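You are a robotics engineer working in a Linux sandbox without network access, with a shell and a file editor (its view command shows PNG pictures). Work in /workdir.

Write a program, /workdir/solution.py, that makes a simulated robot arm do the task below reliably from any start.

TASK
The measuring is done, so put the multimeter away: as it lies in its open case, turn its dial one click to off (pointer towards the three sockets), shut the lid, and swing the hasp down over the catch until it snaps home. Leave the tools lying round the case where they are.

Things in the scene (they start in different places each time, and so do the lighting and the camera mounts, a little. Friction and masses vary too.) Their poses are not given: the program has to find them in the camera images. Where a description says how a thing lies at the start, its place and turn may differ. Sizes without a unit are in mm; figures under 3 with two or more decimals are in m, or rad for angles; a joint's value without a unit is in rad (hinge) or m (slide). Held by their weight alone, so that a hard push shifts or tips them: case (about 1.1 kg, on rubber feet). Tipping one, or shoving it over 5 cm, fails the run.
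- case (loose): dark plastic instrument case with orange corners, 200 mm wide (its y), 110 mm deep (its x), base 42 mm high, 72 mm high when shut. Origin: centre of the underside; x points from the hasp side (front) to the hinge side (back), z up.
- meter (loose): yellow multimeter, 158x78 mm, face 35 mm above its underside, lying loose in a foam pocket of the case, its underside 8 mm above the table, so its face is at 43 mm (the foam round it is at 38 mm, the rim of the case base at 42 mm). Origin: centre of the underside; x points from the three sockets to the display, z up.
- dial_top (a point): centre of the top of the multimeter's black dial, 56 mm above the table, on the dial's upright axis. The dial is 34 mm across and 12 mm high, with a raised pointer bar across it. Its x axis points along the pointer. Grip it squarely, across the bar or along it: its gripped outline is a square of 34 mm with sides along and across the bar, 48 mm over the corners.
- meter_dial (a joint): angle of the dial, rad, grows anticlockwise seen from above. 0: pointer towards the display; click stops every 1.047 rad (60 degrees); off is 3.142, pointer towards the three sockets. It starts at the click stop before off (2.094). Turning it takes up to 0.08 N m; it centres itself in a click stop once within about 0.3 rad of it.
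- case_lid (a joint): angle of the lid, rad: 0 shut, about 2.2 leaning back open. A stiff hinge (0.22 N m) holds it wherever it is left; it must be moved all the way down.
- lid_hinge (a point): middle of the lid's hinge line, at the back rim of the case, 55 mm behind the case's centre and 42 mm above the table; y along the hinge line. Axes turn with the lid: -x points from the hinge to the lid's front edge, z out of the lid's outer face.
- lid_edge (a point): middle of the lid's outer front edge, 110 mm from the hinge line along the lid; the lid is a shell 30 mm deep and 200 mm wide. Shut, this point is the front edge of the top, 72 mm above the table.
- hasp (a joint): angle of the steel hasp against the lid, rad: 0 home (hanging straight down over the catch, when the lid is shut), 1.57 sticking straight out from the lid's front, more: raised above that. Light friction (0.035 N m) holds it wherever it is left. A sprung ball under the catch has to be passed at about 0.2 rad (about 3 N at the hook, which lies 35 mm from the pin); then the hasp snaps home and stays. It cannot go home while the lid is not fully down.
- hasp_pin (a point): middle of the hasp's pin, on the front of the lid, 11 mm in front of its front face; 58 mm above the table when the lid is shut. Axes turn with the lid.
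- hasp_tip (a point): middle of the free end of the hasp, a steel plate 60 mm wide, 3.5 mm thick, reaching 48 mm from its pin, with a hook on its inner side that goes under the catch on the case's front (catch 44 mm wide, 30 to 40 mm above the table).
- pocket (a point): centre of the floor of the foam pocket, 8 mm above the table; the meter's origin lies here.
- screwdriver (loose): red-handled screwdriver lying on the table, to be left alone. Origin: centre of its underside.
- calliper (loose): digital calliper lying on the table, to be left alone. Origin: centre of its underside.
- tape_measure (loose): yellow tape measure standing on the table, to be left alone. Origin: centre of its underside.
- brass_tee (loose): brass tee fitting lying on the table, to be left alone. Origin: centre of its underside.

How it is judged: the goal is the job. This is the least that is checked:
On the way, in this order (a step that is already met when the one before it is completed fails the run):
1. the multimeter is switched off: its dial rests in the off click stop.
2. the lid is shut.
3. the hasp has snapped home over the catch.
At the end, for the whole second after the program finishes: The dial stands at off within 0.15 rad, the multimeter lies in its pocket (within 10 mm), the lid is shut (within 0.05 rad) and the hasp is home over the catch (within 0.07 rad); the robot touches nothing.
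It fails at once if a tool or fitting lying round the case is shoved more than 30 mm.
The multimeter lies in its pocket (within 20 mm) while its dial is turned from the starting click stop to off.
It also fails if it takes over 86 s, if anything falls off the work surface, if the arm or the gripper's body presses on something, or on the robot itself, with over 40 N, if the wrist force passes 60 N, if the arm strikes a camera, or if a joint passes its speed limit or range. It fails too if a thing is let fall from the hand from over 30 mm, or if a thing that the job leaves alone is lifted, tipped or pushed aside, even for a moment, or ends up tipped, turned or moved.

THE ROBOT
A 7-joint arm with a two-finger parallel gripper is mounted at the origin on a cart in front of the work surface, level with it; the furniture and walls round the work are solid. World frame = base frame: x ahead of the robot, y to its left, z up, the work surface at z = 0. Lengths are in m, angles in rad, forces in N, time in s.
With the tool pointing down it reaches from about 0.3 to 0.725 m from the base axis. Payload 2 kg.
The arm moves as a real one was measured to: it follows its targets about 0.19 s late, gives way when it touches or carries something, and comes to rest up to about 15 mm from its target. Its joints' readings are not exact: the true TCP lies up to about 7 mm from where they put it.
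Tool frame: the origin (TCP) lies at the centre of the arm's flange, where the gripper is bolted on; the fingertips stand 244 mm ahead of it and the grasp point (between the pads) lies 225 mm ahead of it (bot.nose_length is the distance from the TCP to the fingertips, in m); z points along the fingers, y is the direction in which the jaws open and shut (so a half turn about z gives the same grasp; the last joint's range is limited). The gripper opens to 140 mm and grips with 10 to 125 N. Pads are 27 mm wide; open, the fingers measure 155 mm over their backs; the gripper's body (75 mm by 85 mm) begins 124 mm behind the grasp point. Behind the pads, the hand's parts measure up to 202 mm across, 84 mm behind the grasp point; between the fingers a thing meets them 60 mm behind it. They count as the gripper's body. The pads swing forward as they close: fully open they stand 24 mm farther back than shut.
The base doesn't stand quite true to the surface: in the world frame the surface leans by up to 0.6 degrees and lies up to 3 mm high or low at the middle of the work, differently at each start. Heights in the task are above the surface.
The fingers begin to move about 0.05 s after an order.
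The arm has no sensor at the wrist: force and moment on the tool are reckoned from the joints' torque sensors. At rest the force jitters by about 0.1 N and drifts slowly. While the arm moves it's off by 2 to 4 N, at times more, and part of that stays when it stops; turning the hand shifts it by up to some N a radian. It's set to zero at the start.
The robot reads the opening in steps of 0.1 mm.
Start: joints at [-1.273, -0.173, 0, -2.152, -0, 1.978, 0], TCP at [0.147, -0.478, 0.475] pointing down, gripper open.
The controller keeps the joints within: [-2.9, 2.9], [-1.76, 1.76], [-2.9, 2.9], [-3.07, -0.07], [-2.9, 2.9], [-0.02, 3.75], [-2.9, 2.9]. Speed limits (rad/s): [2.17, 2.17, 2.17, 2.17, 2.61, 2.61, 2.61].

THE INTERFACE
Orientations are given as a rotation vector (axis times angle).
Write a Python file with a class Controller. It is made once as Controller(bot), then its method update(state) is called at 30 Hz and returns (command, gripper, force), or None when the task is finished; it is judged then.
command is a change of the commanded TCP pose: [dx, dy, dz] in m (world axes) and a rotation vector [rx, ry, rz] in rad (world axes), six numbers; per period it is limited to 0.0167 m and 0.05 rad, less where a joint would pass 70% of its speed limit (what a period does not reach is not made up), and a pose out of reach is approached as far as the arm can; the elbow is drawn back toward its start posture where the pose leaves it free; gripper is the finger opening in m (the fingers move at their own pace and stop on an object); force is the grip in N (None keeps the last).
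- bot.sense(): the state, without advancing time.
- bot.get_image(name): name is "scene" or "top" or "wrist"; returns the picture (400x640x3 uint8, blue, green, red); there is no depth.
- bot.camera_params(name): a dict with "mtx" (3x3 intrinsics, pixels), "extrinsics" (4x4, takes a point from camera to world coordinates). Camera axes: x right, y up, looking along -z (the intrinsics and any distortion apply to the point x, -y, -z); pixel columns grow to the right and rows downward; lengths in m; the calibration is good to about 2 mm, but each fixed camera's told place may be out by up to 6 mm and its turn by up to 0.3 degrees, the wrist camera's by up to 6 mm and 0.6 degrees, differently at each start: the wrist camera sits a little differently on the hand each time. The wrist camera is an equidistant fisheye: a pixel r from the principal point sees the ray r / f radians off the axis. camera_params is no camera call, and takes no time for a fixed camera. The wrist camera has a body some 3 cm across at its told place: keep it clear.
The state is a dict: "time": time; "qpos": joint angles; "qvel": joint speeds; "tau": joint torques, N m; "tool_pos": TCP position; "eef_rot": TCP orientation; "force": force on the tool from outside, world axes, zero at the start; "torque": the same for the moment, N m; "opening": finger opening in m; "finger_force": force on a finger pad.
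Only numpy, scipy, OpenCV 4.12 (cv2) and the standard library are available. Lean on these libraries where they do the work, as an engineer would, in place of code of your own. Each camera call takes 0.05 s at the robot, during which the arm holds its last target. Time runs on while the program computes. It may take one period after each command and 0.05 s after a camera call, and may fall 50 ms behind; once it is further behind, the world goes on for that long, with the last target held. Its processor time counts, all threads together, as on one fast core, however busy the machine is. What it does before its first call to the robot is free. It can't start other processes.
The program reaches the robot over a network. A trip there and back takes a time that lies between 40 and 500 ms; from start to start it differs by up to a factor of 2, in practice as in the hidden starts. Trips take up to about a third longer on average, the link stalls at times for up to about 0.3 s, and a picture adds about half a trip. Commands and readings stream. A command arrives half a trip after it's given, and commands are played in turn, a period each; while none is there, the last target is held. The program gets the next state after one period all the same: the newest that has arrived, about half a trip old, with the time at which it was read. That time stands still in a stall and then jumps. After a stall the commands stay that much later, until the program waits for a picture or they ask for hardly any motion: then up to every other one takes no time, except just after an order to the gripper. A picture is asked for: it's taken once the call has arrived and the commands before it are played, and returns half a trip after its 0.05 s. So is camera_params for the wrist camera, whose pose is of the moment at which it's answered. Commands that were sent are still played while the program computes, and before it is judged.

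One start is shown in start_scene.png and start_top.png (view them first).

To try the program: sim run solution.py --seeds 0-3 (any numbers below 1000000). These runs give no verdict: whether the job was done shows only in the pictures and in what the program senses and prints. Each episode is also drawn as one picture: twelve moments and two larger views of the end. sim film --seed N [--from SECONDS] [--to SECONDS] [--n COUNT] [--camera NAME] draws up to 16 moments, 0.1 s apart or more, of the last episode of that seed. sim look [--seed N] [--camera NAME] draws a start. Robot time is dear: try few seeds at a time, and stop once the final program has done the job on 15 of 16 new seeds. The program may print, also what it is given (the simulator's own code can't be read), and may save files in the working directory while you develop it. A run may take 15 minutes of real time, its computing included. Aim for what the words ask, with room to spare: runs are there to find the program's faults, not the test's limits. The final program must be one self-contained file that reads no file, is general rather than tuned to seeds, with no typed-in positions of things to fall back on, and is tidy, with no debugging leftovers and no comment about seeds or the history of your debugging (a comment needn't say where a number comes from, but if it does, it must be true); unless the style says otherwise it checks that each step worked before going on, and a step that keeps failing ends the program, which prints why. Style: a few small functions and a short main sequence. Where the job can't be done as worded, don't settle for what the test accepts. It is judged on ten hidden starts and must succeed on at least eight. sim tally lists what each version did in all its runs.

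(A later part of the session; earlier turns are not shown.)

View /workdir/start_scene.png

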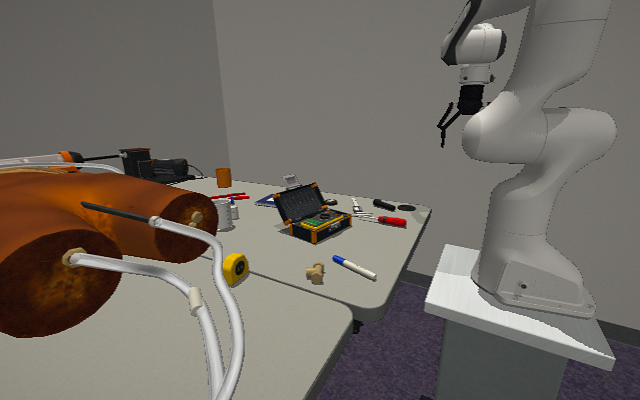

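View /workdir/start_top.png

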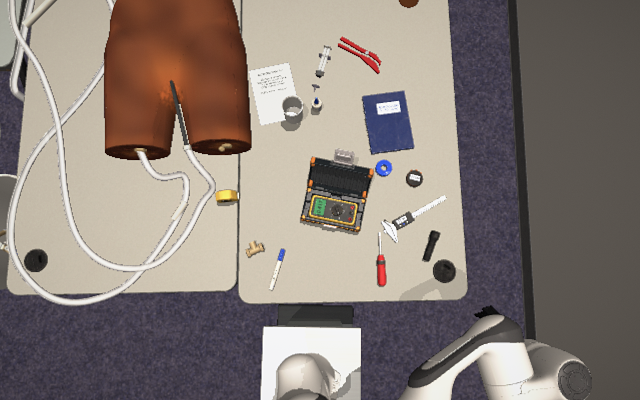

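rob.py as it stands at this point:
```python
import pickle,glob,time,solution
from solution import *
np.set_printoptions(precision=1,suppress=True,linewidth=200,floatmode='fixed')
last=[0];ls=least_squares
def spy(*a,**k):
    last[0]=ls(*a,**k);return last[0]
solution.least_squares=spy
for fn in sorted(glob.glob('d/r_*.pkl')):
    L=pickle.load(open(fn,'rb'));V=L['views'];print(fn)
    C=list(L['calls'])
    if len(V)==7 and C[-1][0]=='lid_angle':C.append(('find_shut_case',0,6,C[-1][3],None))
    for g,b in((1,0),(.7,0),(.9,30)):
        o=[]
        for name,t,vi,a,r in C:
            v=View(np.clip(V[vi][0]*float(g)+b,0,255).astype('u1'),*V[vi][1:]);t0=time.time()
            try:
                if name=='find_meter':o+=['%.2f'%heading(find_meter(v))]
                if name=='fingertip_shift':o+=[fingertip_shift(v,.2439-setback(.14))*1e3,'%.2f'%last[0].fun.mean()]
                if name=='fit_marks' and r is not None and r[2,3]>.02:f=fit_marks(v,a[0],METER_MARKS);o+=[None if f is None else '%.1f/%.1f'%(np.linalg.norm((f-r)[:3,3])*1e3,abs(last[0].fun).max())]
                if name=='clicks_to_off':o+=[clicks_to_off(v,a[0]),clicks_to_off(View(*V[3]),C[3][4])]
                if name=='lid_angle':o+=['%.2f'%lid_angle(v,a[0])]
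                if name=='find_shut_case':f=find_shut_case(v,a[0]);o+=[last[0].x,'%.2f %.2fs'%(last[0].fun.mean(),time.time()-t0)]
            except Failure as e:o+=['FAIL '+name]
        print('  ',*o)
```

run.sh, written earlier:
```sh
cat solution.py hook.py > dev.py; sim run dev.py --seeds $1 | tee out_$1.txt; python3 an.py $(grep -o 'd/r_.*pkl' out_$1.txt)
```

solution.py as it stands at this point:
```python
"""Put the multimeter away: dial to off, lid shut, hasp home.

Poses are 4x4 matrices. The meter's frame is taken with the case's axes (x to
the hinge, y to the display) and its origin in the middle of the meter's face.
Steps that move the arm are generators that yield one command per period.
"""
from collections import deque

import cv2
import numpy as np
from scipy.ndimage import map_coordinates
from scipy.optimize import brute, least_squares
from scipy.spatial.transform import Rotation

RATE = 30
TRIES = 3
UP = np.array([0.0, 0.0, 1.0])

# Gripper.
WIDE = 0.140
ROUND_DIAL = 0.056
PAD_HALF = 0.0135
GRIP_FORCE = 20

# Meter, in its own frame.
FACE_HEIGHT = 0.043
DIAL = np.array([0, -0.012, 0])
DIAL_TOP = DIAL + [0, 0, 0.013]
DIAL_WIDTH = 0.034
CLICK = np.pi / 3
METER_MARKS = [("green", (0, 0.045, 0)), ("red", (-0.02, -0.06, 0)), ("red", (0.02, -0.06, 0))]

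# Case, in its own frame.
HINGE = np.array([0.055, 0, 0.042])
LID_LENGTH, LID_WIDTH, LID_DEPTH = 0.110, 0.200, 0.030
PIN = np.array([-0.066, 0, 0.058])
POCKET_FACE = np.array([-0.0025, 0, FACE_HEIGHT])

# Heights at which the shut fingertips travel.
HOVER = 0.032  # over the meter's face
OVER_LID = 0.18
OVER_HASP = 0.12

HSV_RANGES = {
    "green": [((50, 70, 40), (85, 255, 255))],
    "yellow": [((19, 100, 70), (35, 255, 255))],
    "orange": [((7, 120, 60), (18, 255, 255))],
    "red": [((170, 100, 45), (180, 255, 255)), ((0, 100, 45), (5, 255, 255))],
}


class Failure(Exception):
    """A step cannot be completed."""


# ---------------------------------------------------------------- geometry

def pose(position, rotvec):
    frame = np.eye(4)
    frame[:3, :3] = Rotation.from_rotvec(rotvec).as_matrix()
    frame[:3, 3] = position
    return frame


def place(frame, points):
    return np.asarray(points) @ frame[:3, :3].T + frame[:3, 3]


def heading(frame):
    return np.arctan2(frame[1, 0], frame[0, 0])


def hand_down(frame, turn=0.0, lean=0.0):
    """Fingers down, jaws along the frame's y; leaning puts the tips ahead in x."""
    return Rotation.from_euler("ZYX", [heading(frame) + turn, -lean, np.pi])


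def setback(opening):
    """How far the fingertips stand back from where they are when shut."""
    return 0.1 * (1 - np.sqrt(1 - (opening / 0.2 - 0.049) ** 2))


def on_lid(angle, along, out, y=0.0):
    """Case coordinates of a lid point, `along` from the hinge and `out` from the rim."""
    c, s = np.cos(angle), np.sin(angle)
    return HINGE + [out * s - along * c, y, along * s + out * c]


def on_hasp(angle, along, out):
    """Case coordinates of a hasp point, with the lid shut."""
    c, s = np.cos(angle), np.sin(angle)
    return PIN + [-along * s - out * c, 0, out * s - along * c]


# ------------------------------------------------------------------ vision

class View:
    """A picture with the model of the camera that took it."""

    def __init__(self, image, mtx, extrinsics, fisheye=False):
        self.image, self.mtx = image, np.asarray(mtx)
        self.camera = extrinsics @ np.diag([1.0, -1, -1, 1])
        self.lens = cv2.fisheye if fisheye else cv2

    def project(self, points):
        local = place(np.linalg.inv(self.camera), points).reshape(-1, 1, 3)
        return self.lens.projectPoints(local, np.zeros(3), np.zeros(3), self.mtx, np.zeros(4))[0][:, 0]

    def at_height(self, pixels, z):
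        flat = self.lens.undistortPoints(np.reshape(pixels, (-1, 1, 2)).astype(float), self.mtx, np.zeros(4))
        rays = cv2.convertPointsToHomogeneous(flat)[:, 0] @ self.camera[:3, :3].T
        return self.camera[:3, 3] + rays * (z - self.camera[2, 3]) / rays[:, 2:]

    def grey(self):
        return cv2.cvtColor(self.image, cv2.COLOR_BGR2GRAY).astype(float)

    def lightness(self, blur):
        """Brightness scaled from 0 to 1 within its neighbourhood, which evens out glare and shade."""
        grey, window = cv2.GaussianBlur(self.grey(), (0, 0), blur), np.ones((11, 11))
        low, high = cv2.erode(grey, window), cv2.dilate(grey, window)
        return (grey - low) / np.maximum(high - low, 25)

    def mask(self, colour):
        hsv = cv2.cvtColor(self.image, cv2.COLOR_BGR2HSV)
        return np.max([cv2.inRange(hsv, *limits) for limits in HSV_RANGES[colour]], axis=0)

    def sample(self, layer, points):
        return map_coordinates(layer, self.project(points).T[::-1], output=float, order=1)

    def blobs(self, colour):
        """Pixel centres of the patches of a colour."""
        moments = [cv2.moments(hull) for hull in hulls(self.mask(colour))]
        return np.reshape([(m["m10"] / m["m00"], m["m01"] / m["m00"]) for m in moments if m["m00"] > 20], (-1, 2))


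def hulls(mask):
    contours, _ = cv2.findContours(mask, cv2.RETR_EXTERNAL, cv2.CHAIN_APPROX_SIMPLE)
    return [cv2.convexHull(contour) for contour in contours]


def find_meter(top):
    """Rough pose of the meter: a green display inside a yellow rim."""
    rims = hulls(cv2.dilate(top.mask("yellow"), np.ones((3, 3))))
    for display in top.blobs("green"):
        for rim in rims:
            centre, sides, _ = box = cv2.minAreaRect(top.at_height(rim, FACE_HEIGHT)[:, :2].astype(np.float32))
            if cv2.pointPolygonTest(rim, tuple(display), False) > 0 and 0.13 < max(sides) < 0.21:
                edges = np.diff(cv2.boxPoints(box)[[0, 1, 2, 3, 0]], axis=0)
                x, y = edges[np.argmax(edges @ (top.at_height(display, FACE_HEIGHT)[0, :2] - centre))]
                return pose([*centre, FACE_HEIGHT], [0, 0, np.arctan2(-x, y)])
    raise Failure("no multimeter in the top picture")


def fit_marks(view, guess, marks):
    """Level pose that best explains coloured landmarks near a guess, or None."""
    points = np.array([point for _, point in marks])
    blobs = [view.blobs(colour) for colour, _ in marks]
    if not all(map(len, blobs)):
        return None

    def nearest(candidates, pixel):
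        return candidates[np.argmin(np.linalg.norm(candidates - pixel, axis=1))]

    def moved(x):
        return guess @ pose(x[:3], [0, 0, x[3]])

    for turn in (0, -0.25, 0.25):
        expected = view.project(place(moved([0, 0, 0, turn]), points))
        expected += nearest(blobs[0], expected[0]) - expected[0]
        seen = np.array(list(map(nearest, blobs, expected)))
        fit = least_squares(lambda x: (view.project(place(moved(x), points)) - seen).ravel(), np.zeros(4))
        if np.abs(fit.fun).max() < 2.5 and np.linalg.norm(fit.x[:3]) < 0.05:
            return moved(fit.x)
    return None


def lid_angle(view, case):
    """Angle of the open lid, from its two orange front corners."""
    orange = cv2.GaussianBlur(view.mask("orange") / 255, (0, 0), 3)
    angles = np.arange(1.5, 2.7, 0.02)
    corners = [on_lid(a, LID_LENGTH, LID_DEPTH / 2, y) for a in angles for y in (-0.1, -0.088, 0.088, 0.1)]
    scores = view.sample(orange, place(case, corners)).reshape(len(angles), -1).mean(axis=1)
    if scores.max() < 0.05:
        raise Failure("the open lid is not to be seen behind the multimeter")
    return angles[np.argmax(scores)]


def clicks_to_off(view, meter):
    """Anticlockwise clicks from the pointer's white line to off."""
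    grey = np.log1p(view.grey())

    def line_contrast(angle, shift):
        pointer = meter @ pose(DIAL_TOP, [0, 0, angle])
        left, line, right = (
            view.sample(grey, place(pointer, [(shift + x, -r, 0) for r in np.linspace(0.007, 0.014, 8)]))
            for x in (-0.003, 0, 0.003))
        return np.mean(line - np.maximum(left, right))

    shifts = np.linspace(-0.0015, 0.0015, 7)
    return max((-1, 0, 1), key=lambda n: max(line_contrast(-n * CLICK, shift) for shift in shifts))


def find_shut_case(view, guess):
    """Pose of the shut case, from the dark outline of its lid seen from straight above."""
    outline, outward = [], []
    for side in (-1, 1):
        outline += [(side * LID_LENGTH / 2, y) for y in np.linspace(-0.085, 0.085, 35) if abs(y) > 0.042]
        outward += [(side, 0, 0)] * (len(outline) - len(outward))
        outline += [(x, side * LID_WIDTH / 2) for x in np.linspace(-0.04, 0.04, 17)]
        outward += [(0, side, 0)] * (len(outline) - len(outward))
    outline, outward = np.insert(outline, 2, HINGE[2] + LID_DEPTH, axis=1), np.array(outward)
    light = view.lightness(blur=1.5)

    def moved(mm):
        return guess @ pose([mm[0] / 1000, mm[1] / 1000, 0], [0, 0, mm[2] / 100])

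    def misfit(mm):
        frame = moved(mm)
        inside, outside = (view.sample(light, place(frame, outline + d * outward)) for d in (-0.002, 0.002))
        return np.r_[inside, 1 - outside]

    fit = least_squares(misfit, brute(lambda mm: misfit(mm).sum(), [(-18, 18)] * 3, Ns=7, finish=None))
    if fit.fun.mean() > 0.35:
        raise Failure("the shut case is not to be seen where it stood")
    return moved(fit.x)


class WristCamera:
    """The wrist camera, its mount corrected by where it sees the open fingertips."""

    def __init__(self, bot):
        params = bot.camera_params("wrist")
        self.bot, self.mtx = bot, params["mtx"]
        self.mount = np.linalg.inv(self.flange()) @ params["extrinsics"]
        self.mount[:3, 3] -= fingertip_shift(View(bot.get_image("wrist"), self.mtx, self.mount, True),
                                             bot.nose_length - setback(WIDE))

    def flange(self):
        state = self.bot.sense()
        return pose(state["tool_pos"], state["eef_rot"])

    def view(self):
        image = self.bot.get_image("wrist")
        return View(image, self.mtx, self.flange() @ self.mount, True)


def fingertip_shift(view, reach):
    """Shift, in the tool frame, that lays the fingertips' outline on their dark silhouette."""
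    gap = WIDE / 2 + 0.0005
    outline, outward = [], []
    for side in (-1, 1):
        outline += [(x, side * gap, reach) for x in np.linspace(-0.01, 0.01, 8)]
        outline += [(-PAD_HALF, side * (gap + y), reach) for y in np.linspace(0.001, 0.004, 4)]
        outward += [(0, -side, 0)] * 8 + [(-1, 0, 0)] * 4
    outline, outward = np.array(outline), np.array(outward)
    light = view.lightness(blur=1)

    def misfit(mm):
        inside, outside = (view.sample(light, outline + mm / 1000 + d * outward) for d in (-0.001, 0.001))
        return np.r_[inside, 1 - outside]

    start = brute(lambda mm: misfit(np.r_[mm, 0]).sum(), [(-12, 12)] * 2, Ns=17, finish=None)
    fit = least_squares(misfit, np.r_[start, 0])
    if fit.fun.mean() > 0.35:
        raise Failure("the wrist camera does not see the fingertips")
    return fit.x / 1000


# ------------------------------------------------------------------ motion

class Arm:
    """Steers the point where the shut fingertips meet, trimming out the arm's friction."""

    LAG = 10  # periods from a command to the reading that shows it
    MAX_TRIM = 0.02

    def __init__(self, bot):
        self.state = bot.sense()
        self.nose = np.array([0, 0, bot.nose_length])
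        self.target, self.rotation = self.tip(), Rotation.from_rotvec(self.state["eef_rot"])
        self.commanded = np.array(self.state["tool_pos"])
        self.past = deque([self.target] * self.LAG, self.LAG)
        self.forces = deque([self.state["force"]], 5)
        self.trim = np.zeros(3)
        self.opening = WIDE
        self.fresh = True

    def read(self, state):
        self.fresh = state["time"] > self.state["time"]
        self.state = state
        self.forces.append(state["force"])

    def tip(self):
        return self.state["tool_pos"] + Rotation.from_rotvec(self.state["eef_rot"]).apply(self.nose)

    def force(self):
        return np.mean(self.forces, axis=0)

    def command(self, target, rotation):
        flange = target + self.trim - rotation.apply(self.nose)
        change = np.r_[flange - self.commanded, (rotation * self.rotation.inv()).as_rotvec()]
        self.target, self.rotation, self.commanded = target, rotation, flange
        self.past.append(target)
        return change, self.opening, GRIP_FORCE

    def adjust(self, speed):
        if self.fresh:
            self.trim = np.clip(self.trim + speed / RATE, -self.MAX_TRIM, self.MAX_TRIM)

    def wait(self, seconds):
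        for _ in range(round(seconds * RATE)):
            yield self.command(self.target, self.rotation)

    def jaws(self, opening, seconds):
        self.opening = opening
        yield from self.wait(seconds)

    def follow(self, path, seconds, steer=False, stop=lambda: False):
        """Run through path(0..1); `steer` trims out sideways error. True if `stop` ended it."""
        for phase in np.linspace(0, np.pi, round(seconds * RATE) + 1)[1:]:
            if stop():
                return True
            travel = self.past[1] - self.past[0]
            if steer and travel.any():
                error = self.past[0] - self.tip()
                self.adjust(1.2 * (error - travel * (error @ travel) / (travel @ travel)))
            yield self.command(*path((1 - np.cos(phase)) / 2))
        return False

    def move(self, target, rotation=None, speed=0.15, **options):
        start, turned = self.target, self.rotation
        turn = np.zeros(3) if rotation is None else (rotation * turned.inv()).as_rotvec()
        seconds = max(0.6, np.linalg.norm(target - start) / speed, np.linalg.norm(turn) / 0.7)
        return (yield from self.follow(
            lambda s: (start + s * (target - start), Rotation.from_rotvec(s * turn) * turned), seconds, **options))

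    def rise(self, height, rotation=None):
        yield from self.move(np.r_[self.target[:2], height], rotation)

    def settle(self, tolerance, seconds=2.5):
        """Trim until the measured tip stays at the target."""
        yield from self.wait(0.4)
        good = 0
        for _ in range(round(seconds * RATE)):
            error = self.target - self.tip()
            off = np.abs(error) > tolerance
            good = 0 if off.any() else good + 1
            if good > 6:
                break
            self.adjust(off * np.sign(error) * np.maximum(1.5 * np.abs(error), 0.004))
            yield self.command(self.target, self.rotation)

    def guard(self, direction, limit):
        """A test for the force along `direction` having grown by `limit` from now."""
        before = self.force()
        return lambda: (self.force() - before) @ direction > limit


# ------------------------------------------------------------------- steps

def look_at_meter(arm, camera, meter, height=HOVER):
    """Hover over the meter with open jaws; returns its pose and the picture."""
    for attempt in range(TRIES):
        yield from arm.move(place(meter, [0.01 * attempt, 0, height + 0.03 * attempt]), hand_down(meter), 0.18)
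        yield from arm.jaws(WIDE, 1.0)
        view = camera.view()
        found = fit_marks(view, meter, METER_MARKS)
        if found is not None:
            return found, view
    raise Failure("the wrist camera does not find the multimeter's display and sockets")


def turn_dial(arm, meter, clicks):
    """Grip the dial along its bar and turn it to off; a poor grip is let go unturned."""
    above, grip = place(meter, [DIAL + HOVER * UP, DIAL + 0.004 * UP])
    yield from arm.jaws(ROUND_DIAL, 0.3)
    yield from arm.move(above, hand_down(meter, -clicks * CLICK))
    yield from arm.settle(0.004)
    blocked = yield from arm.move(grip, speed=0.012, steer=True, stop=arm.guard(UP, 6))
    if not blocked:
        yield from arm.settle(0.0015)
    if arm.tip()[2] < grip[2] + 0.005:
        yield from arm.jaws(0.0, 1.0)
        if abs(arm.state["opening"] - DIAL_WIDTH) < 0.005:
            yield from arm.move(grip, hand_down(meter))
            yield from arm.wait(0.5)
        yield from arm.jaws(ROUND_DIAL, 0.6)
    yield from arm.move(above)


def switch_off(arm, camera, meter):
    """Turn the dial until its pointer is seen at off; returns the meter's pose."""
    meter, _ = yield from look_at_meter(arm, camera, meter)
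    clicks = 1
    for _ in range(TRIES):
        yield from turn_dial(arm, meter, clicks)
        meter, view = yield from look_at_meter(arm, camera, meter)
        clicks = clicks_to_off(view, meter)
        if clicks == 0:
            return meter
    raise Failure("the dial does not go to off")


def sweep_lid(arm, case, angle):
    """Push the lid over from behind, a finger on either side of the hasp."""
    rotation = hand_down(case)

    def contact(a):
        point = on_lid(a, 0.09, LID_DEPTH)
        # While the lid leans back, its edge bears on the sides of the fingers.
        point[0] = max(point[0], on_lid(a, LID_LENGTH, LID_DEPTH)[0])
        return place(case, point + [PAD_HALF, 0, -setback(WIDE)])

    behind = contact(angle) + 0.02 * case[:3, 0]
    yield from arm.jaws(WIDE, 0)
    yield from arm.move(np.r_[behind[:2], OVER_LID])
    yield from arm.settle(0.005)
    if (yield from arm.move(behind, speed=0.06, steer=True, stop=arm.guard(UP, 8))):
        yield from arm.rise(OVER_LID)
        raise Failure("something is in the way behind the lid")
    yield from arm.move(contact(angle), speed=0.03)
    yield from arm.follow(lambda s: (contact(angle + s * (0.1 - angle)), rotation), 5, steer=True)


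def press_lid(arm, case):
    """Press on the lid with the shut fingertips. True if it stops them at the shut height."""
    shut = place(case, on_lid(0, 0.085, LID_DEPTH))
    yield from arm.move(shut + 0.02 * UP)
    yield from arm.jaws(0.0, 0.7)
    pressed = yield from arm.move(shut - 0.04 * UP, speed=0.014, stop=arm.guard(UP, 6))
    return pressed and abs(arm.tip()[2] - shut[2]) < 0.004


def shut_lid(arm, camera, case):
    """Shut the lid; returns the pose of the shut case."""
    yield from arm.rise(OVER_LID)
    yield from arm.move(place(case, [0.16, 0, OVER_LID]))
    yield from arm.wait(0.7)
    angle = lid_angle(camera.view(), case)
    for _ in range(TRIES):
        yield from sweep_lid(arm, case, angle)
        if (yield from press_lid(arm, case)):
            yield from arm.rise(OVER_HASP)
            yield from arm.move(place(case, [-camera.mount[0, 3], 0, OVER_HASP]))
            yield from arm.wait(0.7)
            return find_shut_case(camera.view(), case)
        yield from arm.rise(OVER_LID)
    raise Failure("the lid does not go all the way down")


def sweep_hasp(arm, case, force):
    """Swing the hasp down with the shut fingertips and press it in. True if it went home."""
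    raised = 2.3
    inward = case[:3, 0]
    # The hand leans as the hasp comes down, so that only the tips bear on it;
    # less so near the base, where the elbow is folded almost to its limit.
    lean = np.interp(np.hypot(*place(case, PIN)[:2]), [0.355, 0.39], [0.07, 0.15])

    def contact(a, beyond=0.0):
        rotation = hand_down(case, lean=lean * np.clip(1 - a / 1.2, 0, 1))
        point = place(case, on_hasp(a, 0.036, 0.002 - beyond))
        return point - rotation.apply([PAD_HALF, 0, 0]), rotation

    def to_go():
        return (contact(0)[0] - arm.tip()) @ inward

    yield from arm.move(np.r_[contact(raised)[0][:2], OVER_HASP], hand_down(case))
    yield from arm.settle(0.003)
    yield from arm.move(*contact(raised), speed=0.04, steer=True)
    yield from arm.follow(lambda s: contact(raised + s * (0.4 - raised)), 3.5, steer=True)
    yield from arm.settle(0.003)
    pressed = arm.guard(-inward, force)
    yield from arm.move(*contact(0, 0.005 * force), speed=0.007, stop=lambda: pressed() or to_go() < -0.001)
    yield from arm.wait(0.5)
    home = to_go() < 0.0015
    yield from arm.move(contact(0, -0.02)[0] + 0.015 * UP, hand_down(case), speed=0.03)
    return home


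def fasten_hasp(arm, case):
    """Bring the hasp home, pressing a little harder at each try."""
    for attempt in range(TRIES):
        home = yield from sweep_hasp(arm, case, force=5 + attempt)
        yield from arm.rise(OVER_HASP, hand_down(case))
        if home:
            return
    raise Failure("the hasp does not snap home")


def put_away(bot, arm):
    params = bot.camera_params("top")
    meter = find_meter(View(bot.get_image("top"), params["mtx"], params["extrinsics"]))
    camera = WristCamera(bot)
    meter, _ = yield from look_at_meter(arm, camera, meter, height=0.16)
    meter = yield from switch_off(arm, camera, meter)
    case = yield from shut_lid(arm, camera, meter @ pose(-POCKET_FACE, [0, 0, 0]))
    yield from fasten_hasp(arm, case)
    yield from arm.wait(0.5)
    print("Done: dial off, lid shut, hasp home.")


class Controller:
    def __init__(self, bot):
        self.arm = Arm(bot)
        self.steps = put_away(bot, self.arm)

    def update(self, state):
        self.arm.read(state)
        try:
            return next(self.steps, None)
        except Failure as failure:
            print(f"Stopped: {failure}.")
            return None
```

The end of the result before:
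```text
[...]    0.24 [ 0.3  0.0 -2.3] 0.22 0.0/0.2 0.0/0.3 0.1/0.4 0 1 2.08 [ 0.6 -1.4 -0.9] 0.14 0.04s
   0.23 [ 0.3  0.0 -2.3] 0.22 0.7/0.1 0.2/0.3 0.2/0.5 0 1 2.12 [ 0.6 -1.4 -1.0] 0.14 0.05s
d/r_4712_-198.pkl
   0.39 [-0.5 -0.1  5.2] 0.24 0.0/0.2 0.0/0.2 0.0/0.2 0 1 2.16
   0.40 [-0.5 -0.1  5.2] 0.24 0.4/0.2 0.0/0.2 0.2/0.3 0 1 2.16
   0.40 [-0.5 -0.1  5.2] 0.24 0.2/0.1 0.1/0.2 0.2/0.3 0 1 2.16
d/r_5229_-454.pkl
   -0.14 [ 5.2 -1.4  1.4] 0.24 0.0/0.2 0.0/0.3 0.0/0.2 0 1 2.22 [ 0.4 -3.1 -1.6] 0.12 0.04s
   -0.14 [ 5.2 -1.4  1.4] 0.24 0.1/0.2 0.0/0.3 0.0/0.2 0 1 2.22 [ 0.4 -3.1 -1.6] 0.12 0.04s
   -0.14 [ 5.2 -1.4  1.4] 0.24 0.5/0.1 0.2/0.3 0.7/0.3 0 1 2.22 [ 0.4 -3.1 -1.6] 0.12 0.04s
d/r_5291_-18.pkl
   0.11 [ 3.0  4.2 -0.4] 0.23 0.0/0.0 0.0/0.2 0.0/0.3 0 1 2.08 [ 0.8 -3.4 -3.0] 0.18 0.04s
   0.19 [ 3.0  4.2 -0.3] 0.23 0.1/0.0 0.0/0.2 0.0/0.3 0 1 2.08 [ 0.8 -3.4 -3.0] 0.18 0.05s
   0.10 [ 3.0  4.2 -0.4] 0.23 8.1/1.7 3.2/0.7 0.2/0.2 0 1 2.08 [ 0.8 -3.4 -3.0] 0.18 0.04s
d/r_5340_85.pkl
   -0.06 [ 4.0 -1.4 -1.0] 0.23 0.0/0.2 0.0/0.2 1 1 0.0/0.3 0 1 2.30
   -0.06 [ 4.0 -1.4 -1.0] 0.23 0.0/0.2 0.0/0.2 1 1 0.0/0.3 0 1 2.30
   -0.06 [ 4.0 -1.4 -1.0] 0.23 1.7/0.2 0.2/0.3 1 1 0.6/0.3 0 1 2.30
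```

```bash
cd /workdir; python3 - <<'E'
s=open('solution.py').read()
i=s.index('    angles = np.arange(1.5');j=s.index('def clicks_to_off')
s=s[:i]+'''
    def score(angle, shift):
        corners = [on_lid(angle, LID_LENGTH, LID_DEPTH / 3, shift + y) for y in (-0.095, 0.095)]
        return view.sample(orange, place(case, corners)).min()

    best, angle = max((score(a, shift), a) for a in np.arange(1.6, 2.7, 0.03) for shift in np.linspace(-0.015, 0.015, 7))
    if best < 0.1:
        raise Failure("the open lid is not to be seen behind the multimeter")
    return angle


'''+s[j:]
s=s.replace('((50, 70, 40)','((50, 50, 40)')
open('solution.py','w').write(s)
E
python3 rob.py; sh run.sh 3-6
```

View /workdir/m.png

```text
d/r_4163_-532.pkl
   0.24 [ 0.3  0.0 -2.3] 0.22 1.4/0.3 0.1/0.4 0.2/0.5 0 1 2.23 [ 0.6 -1.4 -0.9] 0.14 0.12s
   0.24 [ 0.3  0.0 -2.3] 0.22 1.5/0.3 0.1/0.3 0.2/0.5 0 1 2.23 [ 0.6 -1.4 -0.9] 0.14 0.06s
   0.23 [ 0.3  0.0 -2.3] 0.22 0.3/0.1 0.1/0.3 0.2/0.5 0 1 2.20 [ 0.6 -1.4 -1.0] 0.14 0.06s
d/r_4712_-198.pkl
   0.39 [-0.5 -0.1  5.2] 0.24 0.1/0.2 0.4/0.2 0.5/0.2 0 1 2.26
   0.40 [-0.5 -0.1  5.2] 0.24 0.1/0.2 0.4/0.2 0.4/0.3 0 1 2.26
   0.40 [-0.5 -0.1  5.2] 0.24 0.4/0.0 0.2/0.2 0.5/0.3 0 1 2.23
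d/r_5229_-454.pkl
   -0.14 [ 5.2 -1.4  1.4] 0.24 0.6/0.2 0.5/0.2 0.3/0.2 0 1 2.29 [ 0.4 -3.1 -1.6] 0.12 0.05s
   -0.14 [ 5.2 -1.4  1.4] 0.24 0.6/0.2 0.5/0.2 0.3/0.2 0 1 2.29 [ 0.4 -3.1 -1.6] 0.12 0.07s
   -0.14 [ 5.2 -1.4  1.4] 0.24 1.0/0.1 0.3/0.3 0.4/0.3 0 1 2.29 [ 0.4 -3.1 -1.6] 0.12 0.05s
d/r_5291_-18.pkl
   0.11 [ 3.0  4.2 -0.4] 0.23 0.1/0.1 0.2/0.2 0.0/0.3 0 1 2.17 [ 0.8 -3.4 -3.0] 0.18 0.05s
   0.19 [ 3.0  4.2 -0.3] 0.23 0.1/0.1 0.1/0.2 0.2/0.3 0 1 2.17 [ 0.8 -3.4 -3.0] 0.18 0.05s
   0.10 [ 3.0  4.2 -0.4] 0.23 0.5/0.1 0.3/0.3 0.1/0.2 0 1 2.23 [ 0.8 -3.4 -3.0] 0.18 0.05s
d/r_5340_85.pkl
   -0.06 [ 4.0 -1.4 -1.0] 0.23 0.7/0.1 0.3/0.2 1 1 0.3/0.3 0 1 2.41
   -0.06 [ 4.0 -1.4 -1.0] 0.23 0.7/0.1 0.3/0.2 1 1 0.3/0.3 0 1 2.41
   -0.06 [ 4.0 -1.4 -1.0] 0.23 0.3/0.2 0.2/0.4 1 1 0.3/0.4 0 1 2.38
seed 3: ran (52.33 s)
  peaks (forces smoothed over 0.04 s; joint_speed as a share of its limit): {'wrist_N': 10.37, 'joint_speed': 0.4}
  printed:
    0.0 find_meter (array([416.4, -53.1,  43. ]), 0.243)
    0.0 fingertip_shift [ 0.3  0.  -2.3]
    4.2 fit_marks ((array([416.9, -59.4,  41.6]), 0.265), 'rel', (array([-1. , -6.2, -1.4]), 0.021))
    6.0 fit_marks ((array([418. , -53.8,  40.9]), 0.274), 'rel', (array([ 2.5,  5.1, -0.7]), 0.009))
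    18.7 fit_marks ((array([418.9, -55. ,  40.6]), 0.274), 'rel', (array([ 0.5, -1.4, -0.3]), 0.0))
    18.7 clicks_to_off 0
    21.4 lid_angle 2.2300000000000004
    36.2 find_shut_case (array([ 0.2, -2.1,  0. ]), -0.012)
    Done: dial off, lid shut, hasp home.
    d/r_4163_-530.pkl
seed 4: ran (53.28 s)
  peaks (forces smoothed over 0.04 s; joint_speed as a share of its limit): {'wrist_N': 11.41, 'joint_speed': 0.41}
  printed:
    0.0 find_meter (array([475.6, -29.9,  43. ]), 0.394)
    0.0 fingertip_shift [-0.5 -0.1  5.2]
    4.5 fit_marks ((array([484.7, -29.6,  49.3]), 0.435), 'rel', (array([ 8.5, -3.2,  6.3]), 0.041))
    6.5 fit_marks ((array([485.5, -25.1,  47.9]), 0.443), 'rel', (array([ 2.6,  3.7, -1.3]), 0.008))
    19.6 fit_marks ((array([485.7, -26.4,  47.7]), 0.453), 'rel', (array([-0.4, -1.2, -0.3]), 0.01))
    19.6 clicks_to_off 0
    22.2 lid_angle 2.2300000000000004
    36.7 find_shut_case (array([ 1.3, -2.3,  0. ]), -0.024)
    Done: dial off, lid shut, hasp home.
    d/r_4756_-298.pkl
seed 5: ran (52.39 s)
  peaks (forces smoothed over 0.04 s; joint_speed as a share of its limit): {'wrist_N': 10.46, 'joint_speed': 0.41}
  printed:
    0.0 find_meter (array([457.2, -57.6,  43. ]), -0.16)
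    0.0 fingertip_shift [-3.6 -1.7  2.6]
    4.5 fit_marks ((array([463.9, -68.4,  46. ]), -0.144), 'rel', (array([ 8.4, -9.6,  3. ]), 0.016))
    6.4 fit_marks ((array([465.6, -63.9,  43.6]), -0.131), 'rel', (array([ 1.1,  4.7, -2.4]), 0.012))
    19.8 fit_marks ((array([465.8, -65.1,  43.2]), -0.128), 'rel', (array([ 0.3, -1.1, -0.4]), 0.004))
    19.8 clicks_to_off 0
    22.5 lid_angle 2.2000000000000006
    37.2 find_shut_case (array([ 1. , -1.7,  0. ]), -0.017)
    Done: dial off, lid shut, hasp home.
    d/r_4571_-575.pkl
seed 6: ran (53.03 s)
  peaks (forces smoothed over 0.04 s; joint_speed as a share of its limit): {'wrist_N': 8.73, 'joint_speed': 0.41}
  printed:
    0.0 find_meter (array([489.6, -80. ,  43. ]), 0.023)
    0.0 fingertip_shift [ 1.1 -1.7 -4.1]
    4.3 fit_marks ((array([489.1, -87.6,  47.6]), 0.009), 'rel', (array([-0.7, -7.6,  4.6]), -0.015))
    6.4 fit_marks ((array([489.6, -82.6,  46.9]), 0.02), 'rel', (array([ 0.6,  5. , -0.7]), 0.012))
    18.9 fit_marks ((array([489.8, -83. ,  46.7]), 0.034), 'rel', (array([ 0.1, -0.4, -0.2]), 0.014))
    18.9 clicks_to_off 0
    21.7 lid_angle 2.2000000000000006
    36.3 find_shut_case (array([ 0.9, -3.2,  0. ]), -0.035)
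    Done: dial off, lid shut, hasp home.
    d/r_4895_-799.pkl
seed 3 drawn, picture: /workdir/pics/film_11_3.png
seed 4 drawn, picture: /workdir/pics/film_11_4.png
seed 5 drawn, picture: /workdir/pics/film_11_5.png
seed 6 drawn, picture: /workdir/pics/film_11_6.png
4 run
d/r_4163_-530.pkl T 51 q4 -2.96 -1.92 dial [ 0.0 -0.5  3.5] [ 2.1 -0.2  4.0] op 32.7 lid dz 0.4 Fx 4.6 hasp [ 2.7  3.4 19.6] F 4.4
d/r_4756_-298.pkl T 52 q4 -2.78 -1.68 dial [ 0.4 -0.7  3.6] [ 1.8 -0.1  3.9] op 32.7 lid dz 0.5 Fx 5.7 hasp [ 2.8  3.7 19.1] F 6.3
d/r_4571_-575.pkl T 51 q4 -2.89 -1.68 dial [ 0.6 -0.7  2.8] [ 2.5 -0.1  3.3] op 32.7 lid dz 0.6 Fx 5.4 hasp [ 1.3 -2.4 20.1] F 2.9
d/r_4895_-799.pkl T 52 q4 -2.80 -1.55 dial [ 1.4 -0.7  5.1] [2.8 0.8 5.5] op 32.5 lid dz 1.0 Fx 5.6 hasp [ 1.9 -0.7 19.6] F 5.9
```

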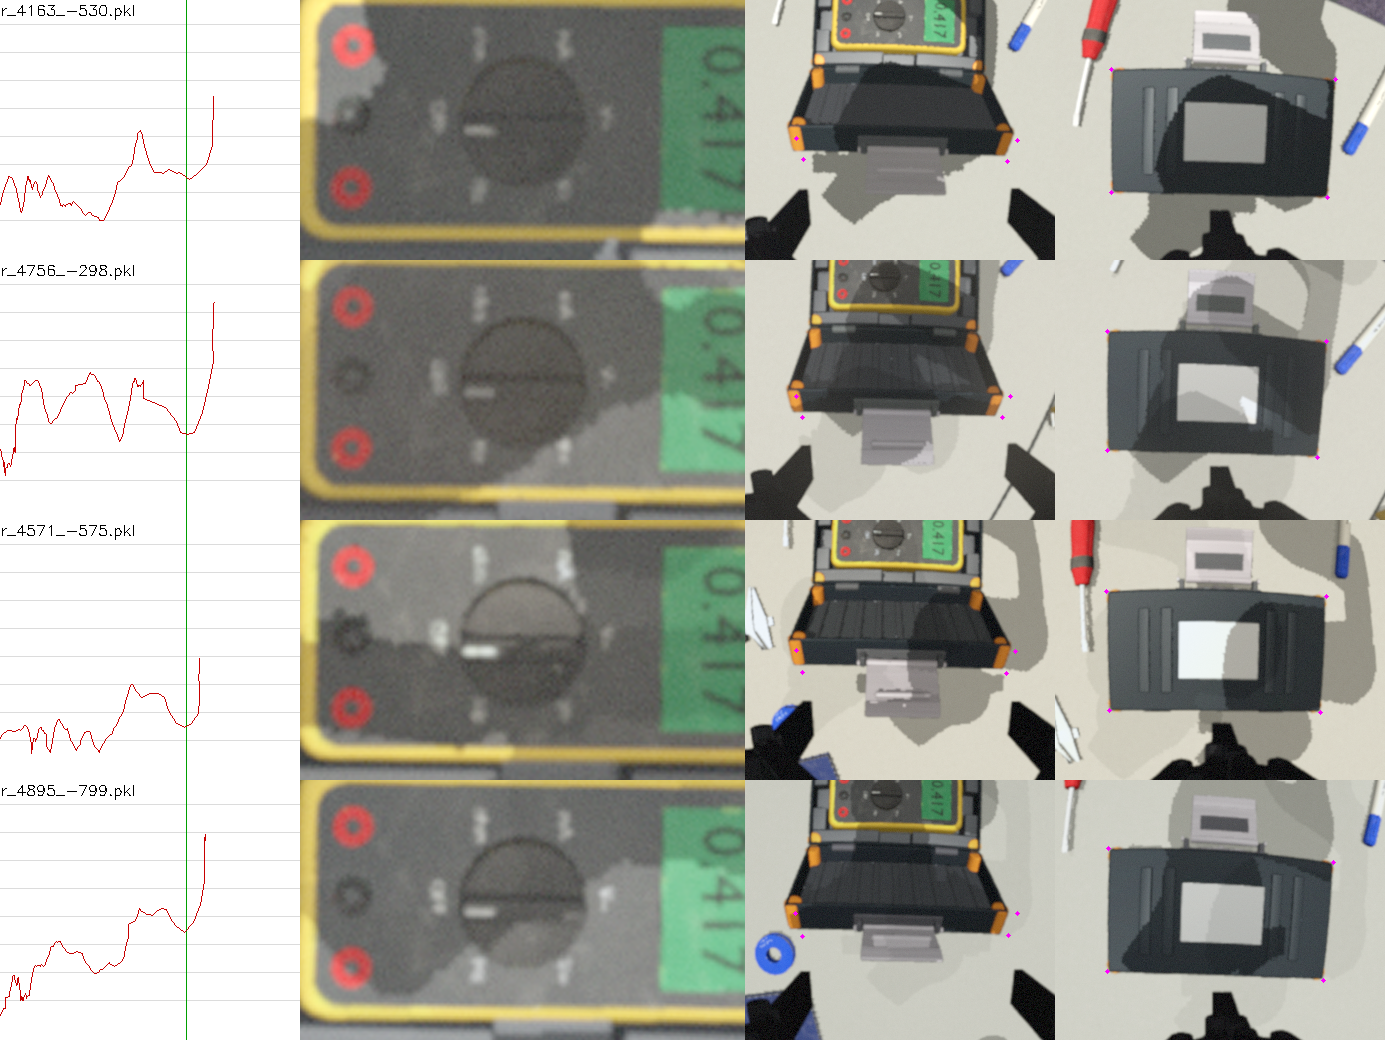

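```bash
cd /workdir; sim film --seed 3 --from 42 --to 52 --n 12 --camera wrist; sim film --seed 6 --from 24 --to 35 --n 12; ls -t pics | head -2; cp pics/$(ls -t pics | sed -n 2p) m.png; cp pics/$(ls -t pics | sed -n 1p) m2.png; sed -n '/-- steps/,$p' solution.py; awk 'length>118' solution.py
```

View /workdir/m.png

View /workdir/m2.png

```text
picture: /workdir/pics/part_0_3.png
picture: /workdir/pics/part_1_6.png
part_1_6.png
part_0_3.png
# ------------------------------------------------------------------- steps

def look_at_meter(arm, camera, meter, height=HOVER):
    """Hover over the meter with open jaws; returns its pose and the picture."""
    for attempt in range(TRIES):
        yield from arm.move(place(meter, [0.01 * attempt, 0, height + 0.03 * attempt]), hand_down(meter), 0.18)
        yield from arm.jaws(WIDE, 1.0)
        view = camera.view()
        found = fit_marks(view, meter, METER_MARKS)
        if found is not None:
            return found, view
    raise Failure("the wrist camera does not find the multimeter's display and sockets")


def turn_dial(arm, meter, clicks):
    """Grip the dial along its bar and turn it to off; a poor grip is let go unturned."""
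    above, grip = place(meter, [DIAL + HOVER * UP, DIAL + 0.004 * UP])
    yield from arm.jaws(ROUND_DIAL, 0.3)
    yield from arm.move(above, hand_down(meter, -clicks * CLICK))
    yield from arm.settle(0.004)
    blocked = yield from arm.move(grip, speed=0.012, steer=True, stop=arm.guard(UP, 6))
    if not blocked:
        yield from arm.settle(0.0015)
    if arm.tip()[2] < grip[2] + 0.005:
        yield from arm.jaws(0.0, 1.0)
        if abs(arm.state["opening"] - DIAL_WIDTH) < 0.005:
            yield from arm.move(grip, hand_down(meter))
            yield from arm.wait(0.5)
        yield from arm.jaws(ROUND_DIAL, 0.6)
    yield from arm.move(above)


def switch_off(arm, camera, meter):
    """Turn the dial until its pointer is seen at off; returns the meter's pose."""
    meter, _ = yield from look_at_meter(arm, camera, meter)
    clicks = 1
    for _ in range(TRIES):
        yield from turn_dial(arm, meter, clicks)
        meter, view = yield from look_at_meter(arm, camera, meter)
        clicks = clicks_to_off(view, meter)
        if clicks == 0:
            return meter
    raise Failure("the dial does not go to off")


def sweep_lid(arm, case, angle):
    """Push the lid over from behind, a finger on either side of the hasp."""
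    rotation = hand_down(case)

    def contact(a):
        point = on_lid(a, 0.09, LID_DEPTH)
        # While the lid leans back, its edge bears on the sides of the fingers.
        point[0] = max(point[0], on_lid(a, LID_LENGTH, LID_DEPTH)[0])
        return place(case, point + [PAD_HALF, 0, -setback(WIDE)])

    behind = contact(angle) + 0.02 * case[:3, 0]
    yield from arm.jaws(WIDE, 0)
    yield from arm.move(np.r_[behind[:2], OVER_LID])
    yield from arm.settle(0.005)
    if (yield from arm.move(behind, speed=0.06, steer=True, stop=arm.guard(UP, 8))):
        yield from arm.rise(OVER_LID)
        raise Failure("something is in the way behind the lid")
    yield from arm.move(contact(angle), speed=0.03)
    yield from arm.follow(lambda s: (contact(angle + s * (0.1 - angle)), rotation), 5, steer=True)


def press_lid(arm, case):
    """Press on the lid with the shut fingertips. True if it stops them at the shut height."""
    shut = place(case, on_lid(0, 0.085, LID_DEPTH))
    yield from arm.move(shut + 0.02 * UP)
    yield from arm.jaws(0.0, 0.7)
    pressed = yield from arm.move(shut - 0.04 * UP, speed=0.014, stop=arm.guard(UP, 6))
    return pressed and abs(arm.tip()[2] - shut[2]) < 0.004


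def shut_lid(arm, camera, case):
    """Shut the lid; returns the pose of the shut case."""
    yield from arm.rise(OVER_LID)
    yield from arm.move(place(case, [0.16, 0, OVER_LID]))
    yield from arm.wait(0.7)
    angle = lid_angle(camera.view(), case)
    for _ in range(TRIES):
        yield from sweep_lid(arm, case, angle)
        if (yield from press_lid(arm, case)):
            yield from arm.rise(OVER_HASP)
            yield from arm.move(place(case, [-camera.mount[0, 3], 0, OVER_HASP]))
            yield from arm.wait(0.7)
            return find_shut_case(camera.view(), case)
        yield from arm.rise(OVER_LID)
    raise Failure("the lid does not go all the way down")


def sweep_hasp(arm, case, force):
    """Swing the hasp down with the shut fingertips and press it in. True if it went home."""
    raised = 2.3
    inward = case[:3, 0]
    # The hand leans as the hasp comes down, so that only the tips bear on it;
    # less so near the base, where the elbow is folded almost to its limit.
    lean = np.interp(np.hypot(*place(case, PIN)[:2]), [0.355, 0.39], [0.07, 0.15])

    def contact(a, beyond=0.0):
        rotation = hand_down(case, lean=lean * np.clip(1 - a / 1.2, 0, 1))
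        point = place(case, on_hasp(a, 0.036, 0.002 - beyond))
        return point - rotation.apply([PAD_HALF, 0, 0]), rotation

    def to_go():
        return (contact(0)[0] - arm.tip()) @ inward

    yield from arm.move(np.r_[contact(raised)[0][:2], OVER_HASP], hand_down(case))
    yield from arm.settle(0.003)
    yield from arm.move(*contact(raised), speed=0.04, steer=True)
    yield from arm.follow(lambda s: contact(raised + s * (0.4 - raised)), 3.5, steer=True)
    yield from arm.settle(0.003)
    pressed = arm.guard(-inward, force)
    yield from arm.move(*contact(0, 0.005 * force), speed=0.007, stop=lambda: pressed() or to_go() < -0.001)
    yield from arm.wait(0.5)
    home = to_go() < 0.0015
    yield from arm.move(contact(0, -0.02)[0] + 0.015 * UP, hand_down(case), speed=0.03)
    return home


def fasten_hasp(arm, case):
    """Bring the hasp home, pressing a little harder at each try."""
    for attempt in range(TRIES):
        home = yield from sweep_hasp(arm, case, force=5 + attempt)
        yield from arm.rise(OVER_HASP, hand_down(case))
        if home:
            return
    raise Failure("the hasp does not snap home")


def put_away(bot, arm):
    params = bot.camera_params("top")
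    meter = find_meter(View(bot.get_image("top"), params["mtx"], params["extrinsics"]))
    camera = WristCamera(bot)
    meter, _ = yield from look_at_meter(arm, camera, meter, height=0.16)
    meter = yield from switch_off(arm, camera, meter)
    case = yield from shut_lid(arm, camera, meter @ pose(-POCKET_FACE, [0, 0, 0]))
    yield from fasten_hasp(arm, case)
    yield from arm.wait(0.5)
    print("Done: dial off, lid shut, hasp home.")


class Controller:
    def __init__(self, bot):
        self.arm = Arm(bot)
        self.steps = put_away(bot, self.arm)

    def update(self, state):
        self.arm.read(state)
        try:
            return next(self.steps, None)
        except Failure as failure:
            print(f"Stopped: {failure}.")
            return None
    best, angle = max((score(a, shift), a) for a in np.arange(1.6, 2.7, 0.03) for shift in np.linspace(-0.015, 0.015, 7))
```

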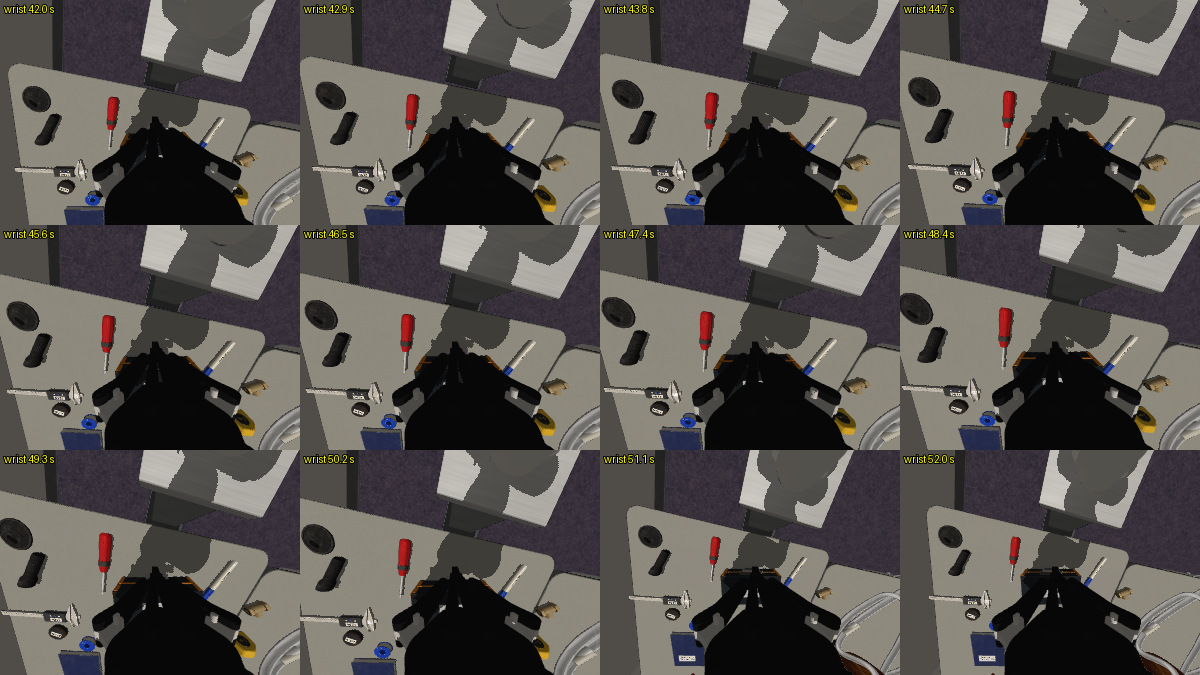

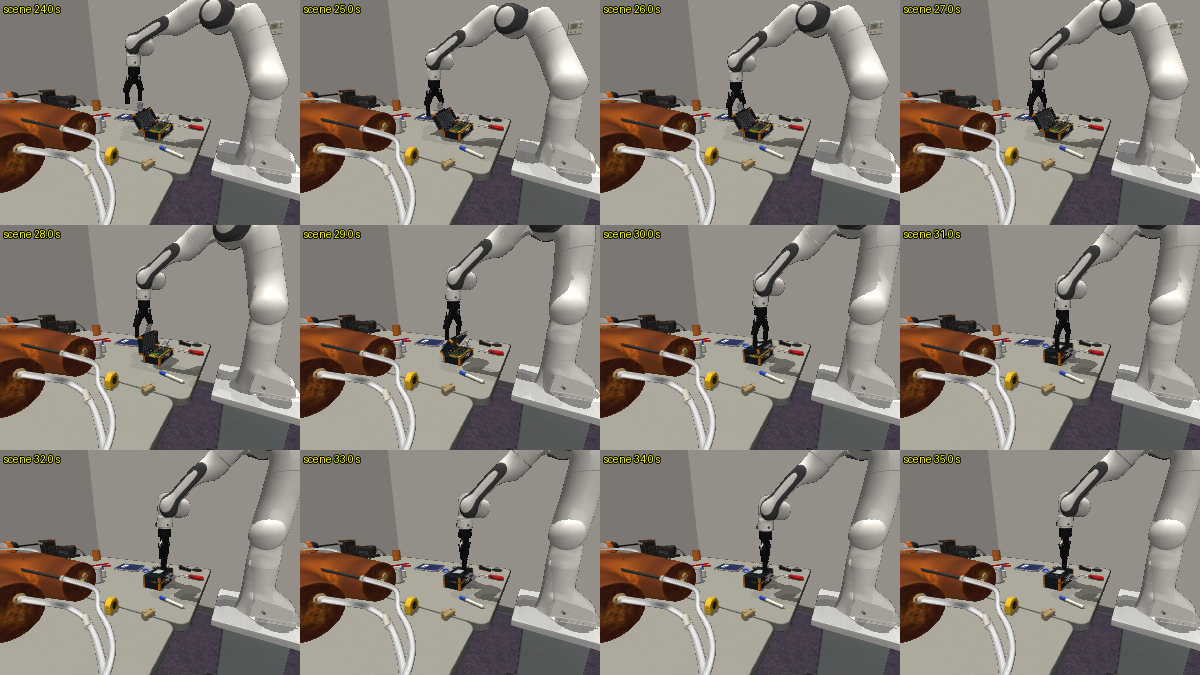

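```bash
cd /workdir; python3 - <<'E'
s=open('solution.py').read()
def rep(a,b):
    global s
    assert a in s,a
    s=s.replace(a,b)
rep('''    best, angle = max((score(a, shift), a) for a in np.arange(1.6, 2.7, 0.03) for shift in np.linspace(-0.015, 0.015, 7))
''','''    shifts = np.linspace(-0.015, 0.015, 7)
    best, angle = max((score(a, shift), a) for a in np.arange(1.6, 2.7, 0.03) for shift in shifts)
''')
rep('''    return pressed and abs(arm.tip()[2] - shut[2]) < 0.004
''','''    gap = arm.tip()[2] - shut[2]
    print(f"Lid pressed to {1000 * gap:+.1f} mm from its shut height.")
    return pressed and abs(gap) < 0.004
''')
rep('''    home = to_go() < 0.0015
''','''    print(f"Hasp pressed to {-1000 * to_go():+.1f} mm from home.")
    home = to_go() < 0.0015
''')
rep('''            yield from arm.move(place(case, [-camera.mount[0, 3], 0, OVER_HASP]))
''','''            yield from arm.move(place(case, [-camera.mount[0, 3], 0, OVER_HASP]))  # camera over the lid
''')
rep('''    yield from arm.wait(0.5)
    print("Done''','''    yield from arm.move(place(case, OVER_HASP * UP))
    yield from arm.jaws(WIDE, 0.8)
    print("Done''')
rep('''its origin in the middle of the meter's face.
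''','''its origin in the middle of the meter's face.
''')
open('solution.py','w').write(s)
E
cat > ends.py <<'E'
import sys,re,cv2,numpy as np
T=[]
for f in re.findall(r'picture: (\S+)',open(sys.argv[1]).read()):
    im=cv2.imread(f);a=cv2.resize(im[795:945,200:420],(550,375),interpolation=cv2.INTER_CUBIC);a=(255*(a/255)**.7).astype('u1');b=im[720:1095,730:1110].copy();cv2.putText(a,f[14:],(5,20),0,.6,(0,0,255),2);T.append(np.hstack([a,b]))
if len(T)%2:T.append(T[0]*0)
cv2.imwrite('m.png',np.vstack([np.hstack(T[i:i+2]) for i in range(0,len(T),2)]))
E
sim run solution.py --seeds 100-103 | tee o1.txt; python3 ends.py o1.txt
```

View /workdir/m.png

```text
seed 100: ran (53.21 s)
  peaks (forces smoothed over 0.04 s; joint_speed as a share of its limit): {'wrist_N': 8.64, 'joint_speed': 0.41}
  printed:
    Lid pressed to +0.3 mm from its shut height.
    Hasp pressed to +0.2 mm from home.
    Done: dial off, lid shut, hasp home.
seed 101: ran (56.09 s, 0.05 s of it while the program computed)
  peaks (forces smoothed over 0.04 s; joint_speed as a share of its limit): {'wrist_N': 8.28, 'joint_speed': 0.4}
  printed:
    Lid pressed to +0.3 mm from its shut height.
    Hasp pressed to +2.5 mm from home.
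    Done: dial off, lid shut, hasp home.
seed 102: ran (54.17 s)
  peaks (forces smoothed over 0.04 s; joint_speed as a share of its limit): {'wrist_N': 10.0, 'joint_speed': 0.41}
  printed:
    Lid pressed to +0.7 mm from its shut height.
    Hasp pressed to +1.7 mm from home.
    Done: dial off, lid shut, hasp home.
seed 103: ran (56.31 s)
  peaks (forces smoothed over 0.04 s; joint_speed as a share of its limit): {'wrist_N': 12.93, 'joint_speed': 0.41}
  printed:
    Lid pressed to -0.2 mm from its shut height.
    Hasp pressed to +2.6 mm from home.
    Done: dial off, lid shut, hasp home.
seed 100 drawn, picture: /workdir/pics/film_15_100.png
seed 101 drawn, picture: /workdir/pics/film_15_101.png
seed 102 drawn, picture: /workdir/pics/film_15_102.png
seed 103 drawn, picture: /workdir/pics/film_15_103.png
4 run
```

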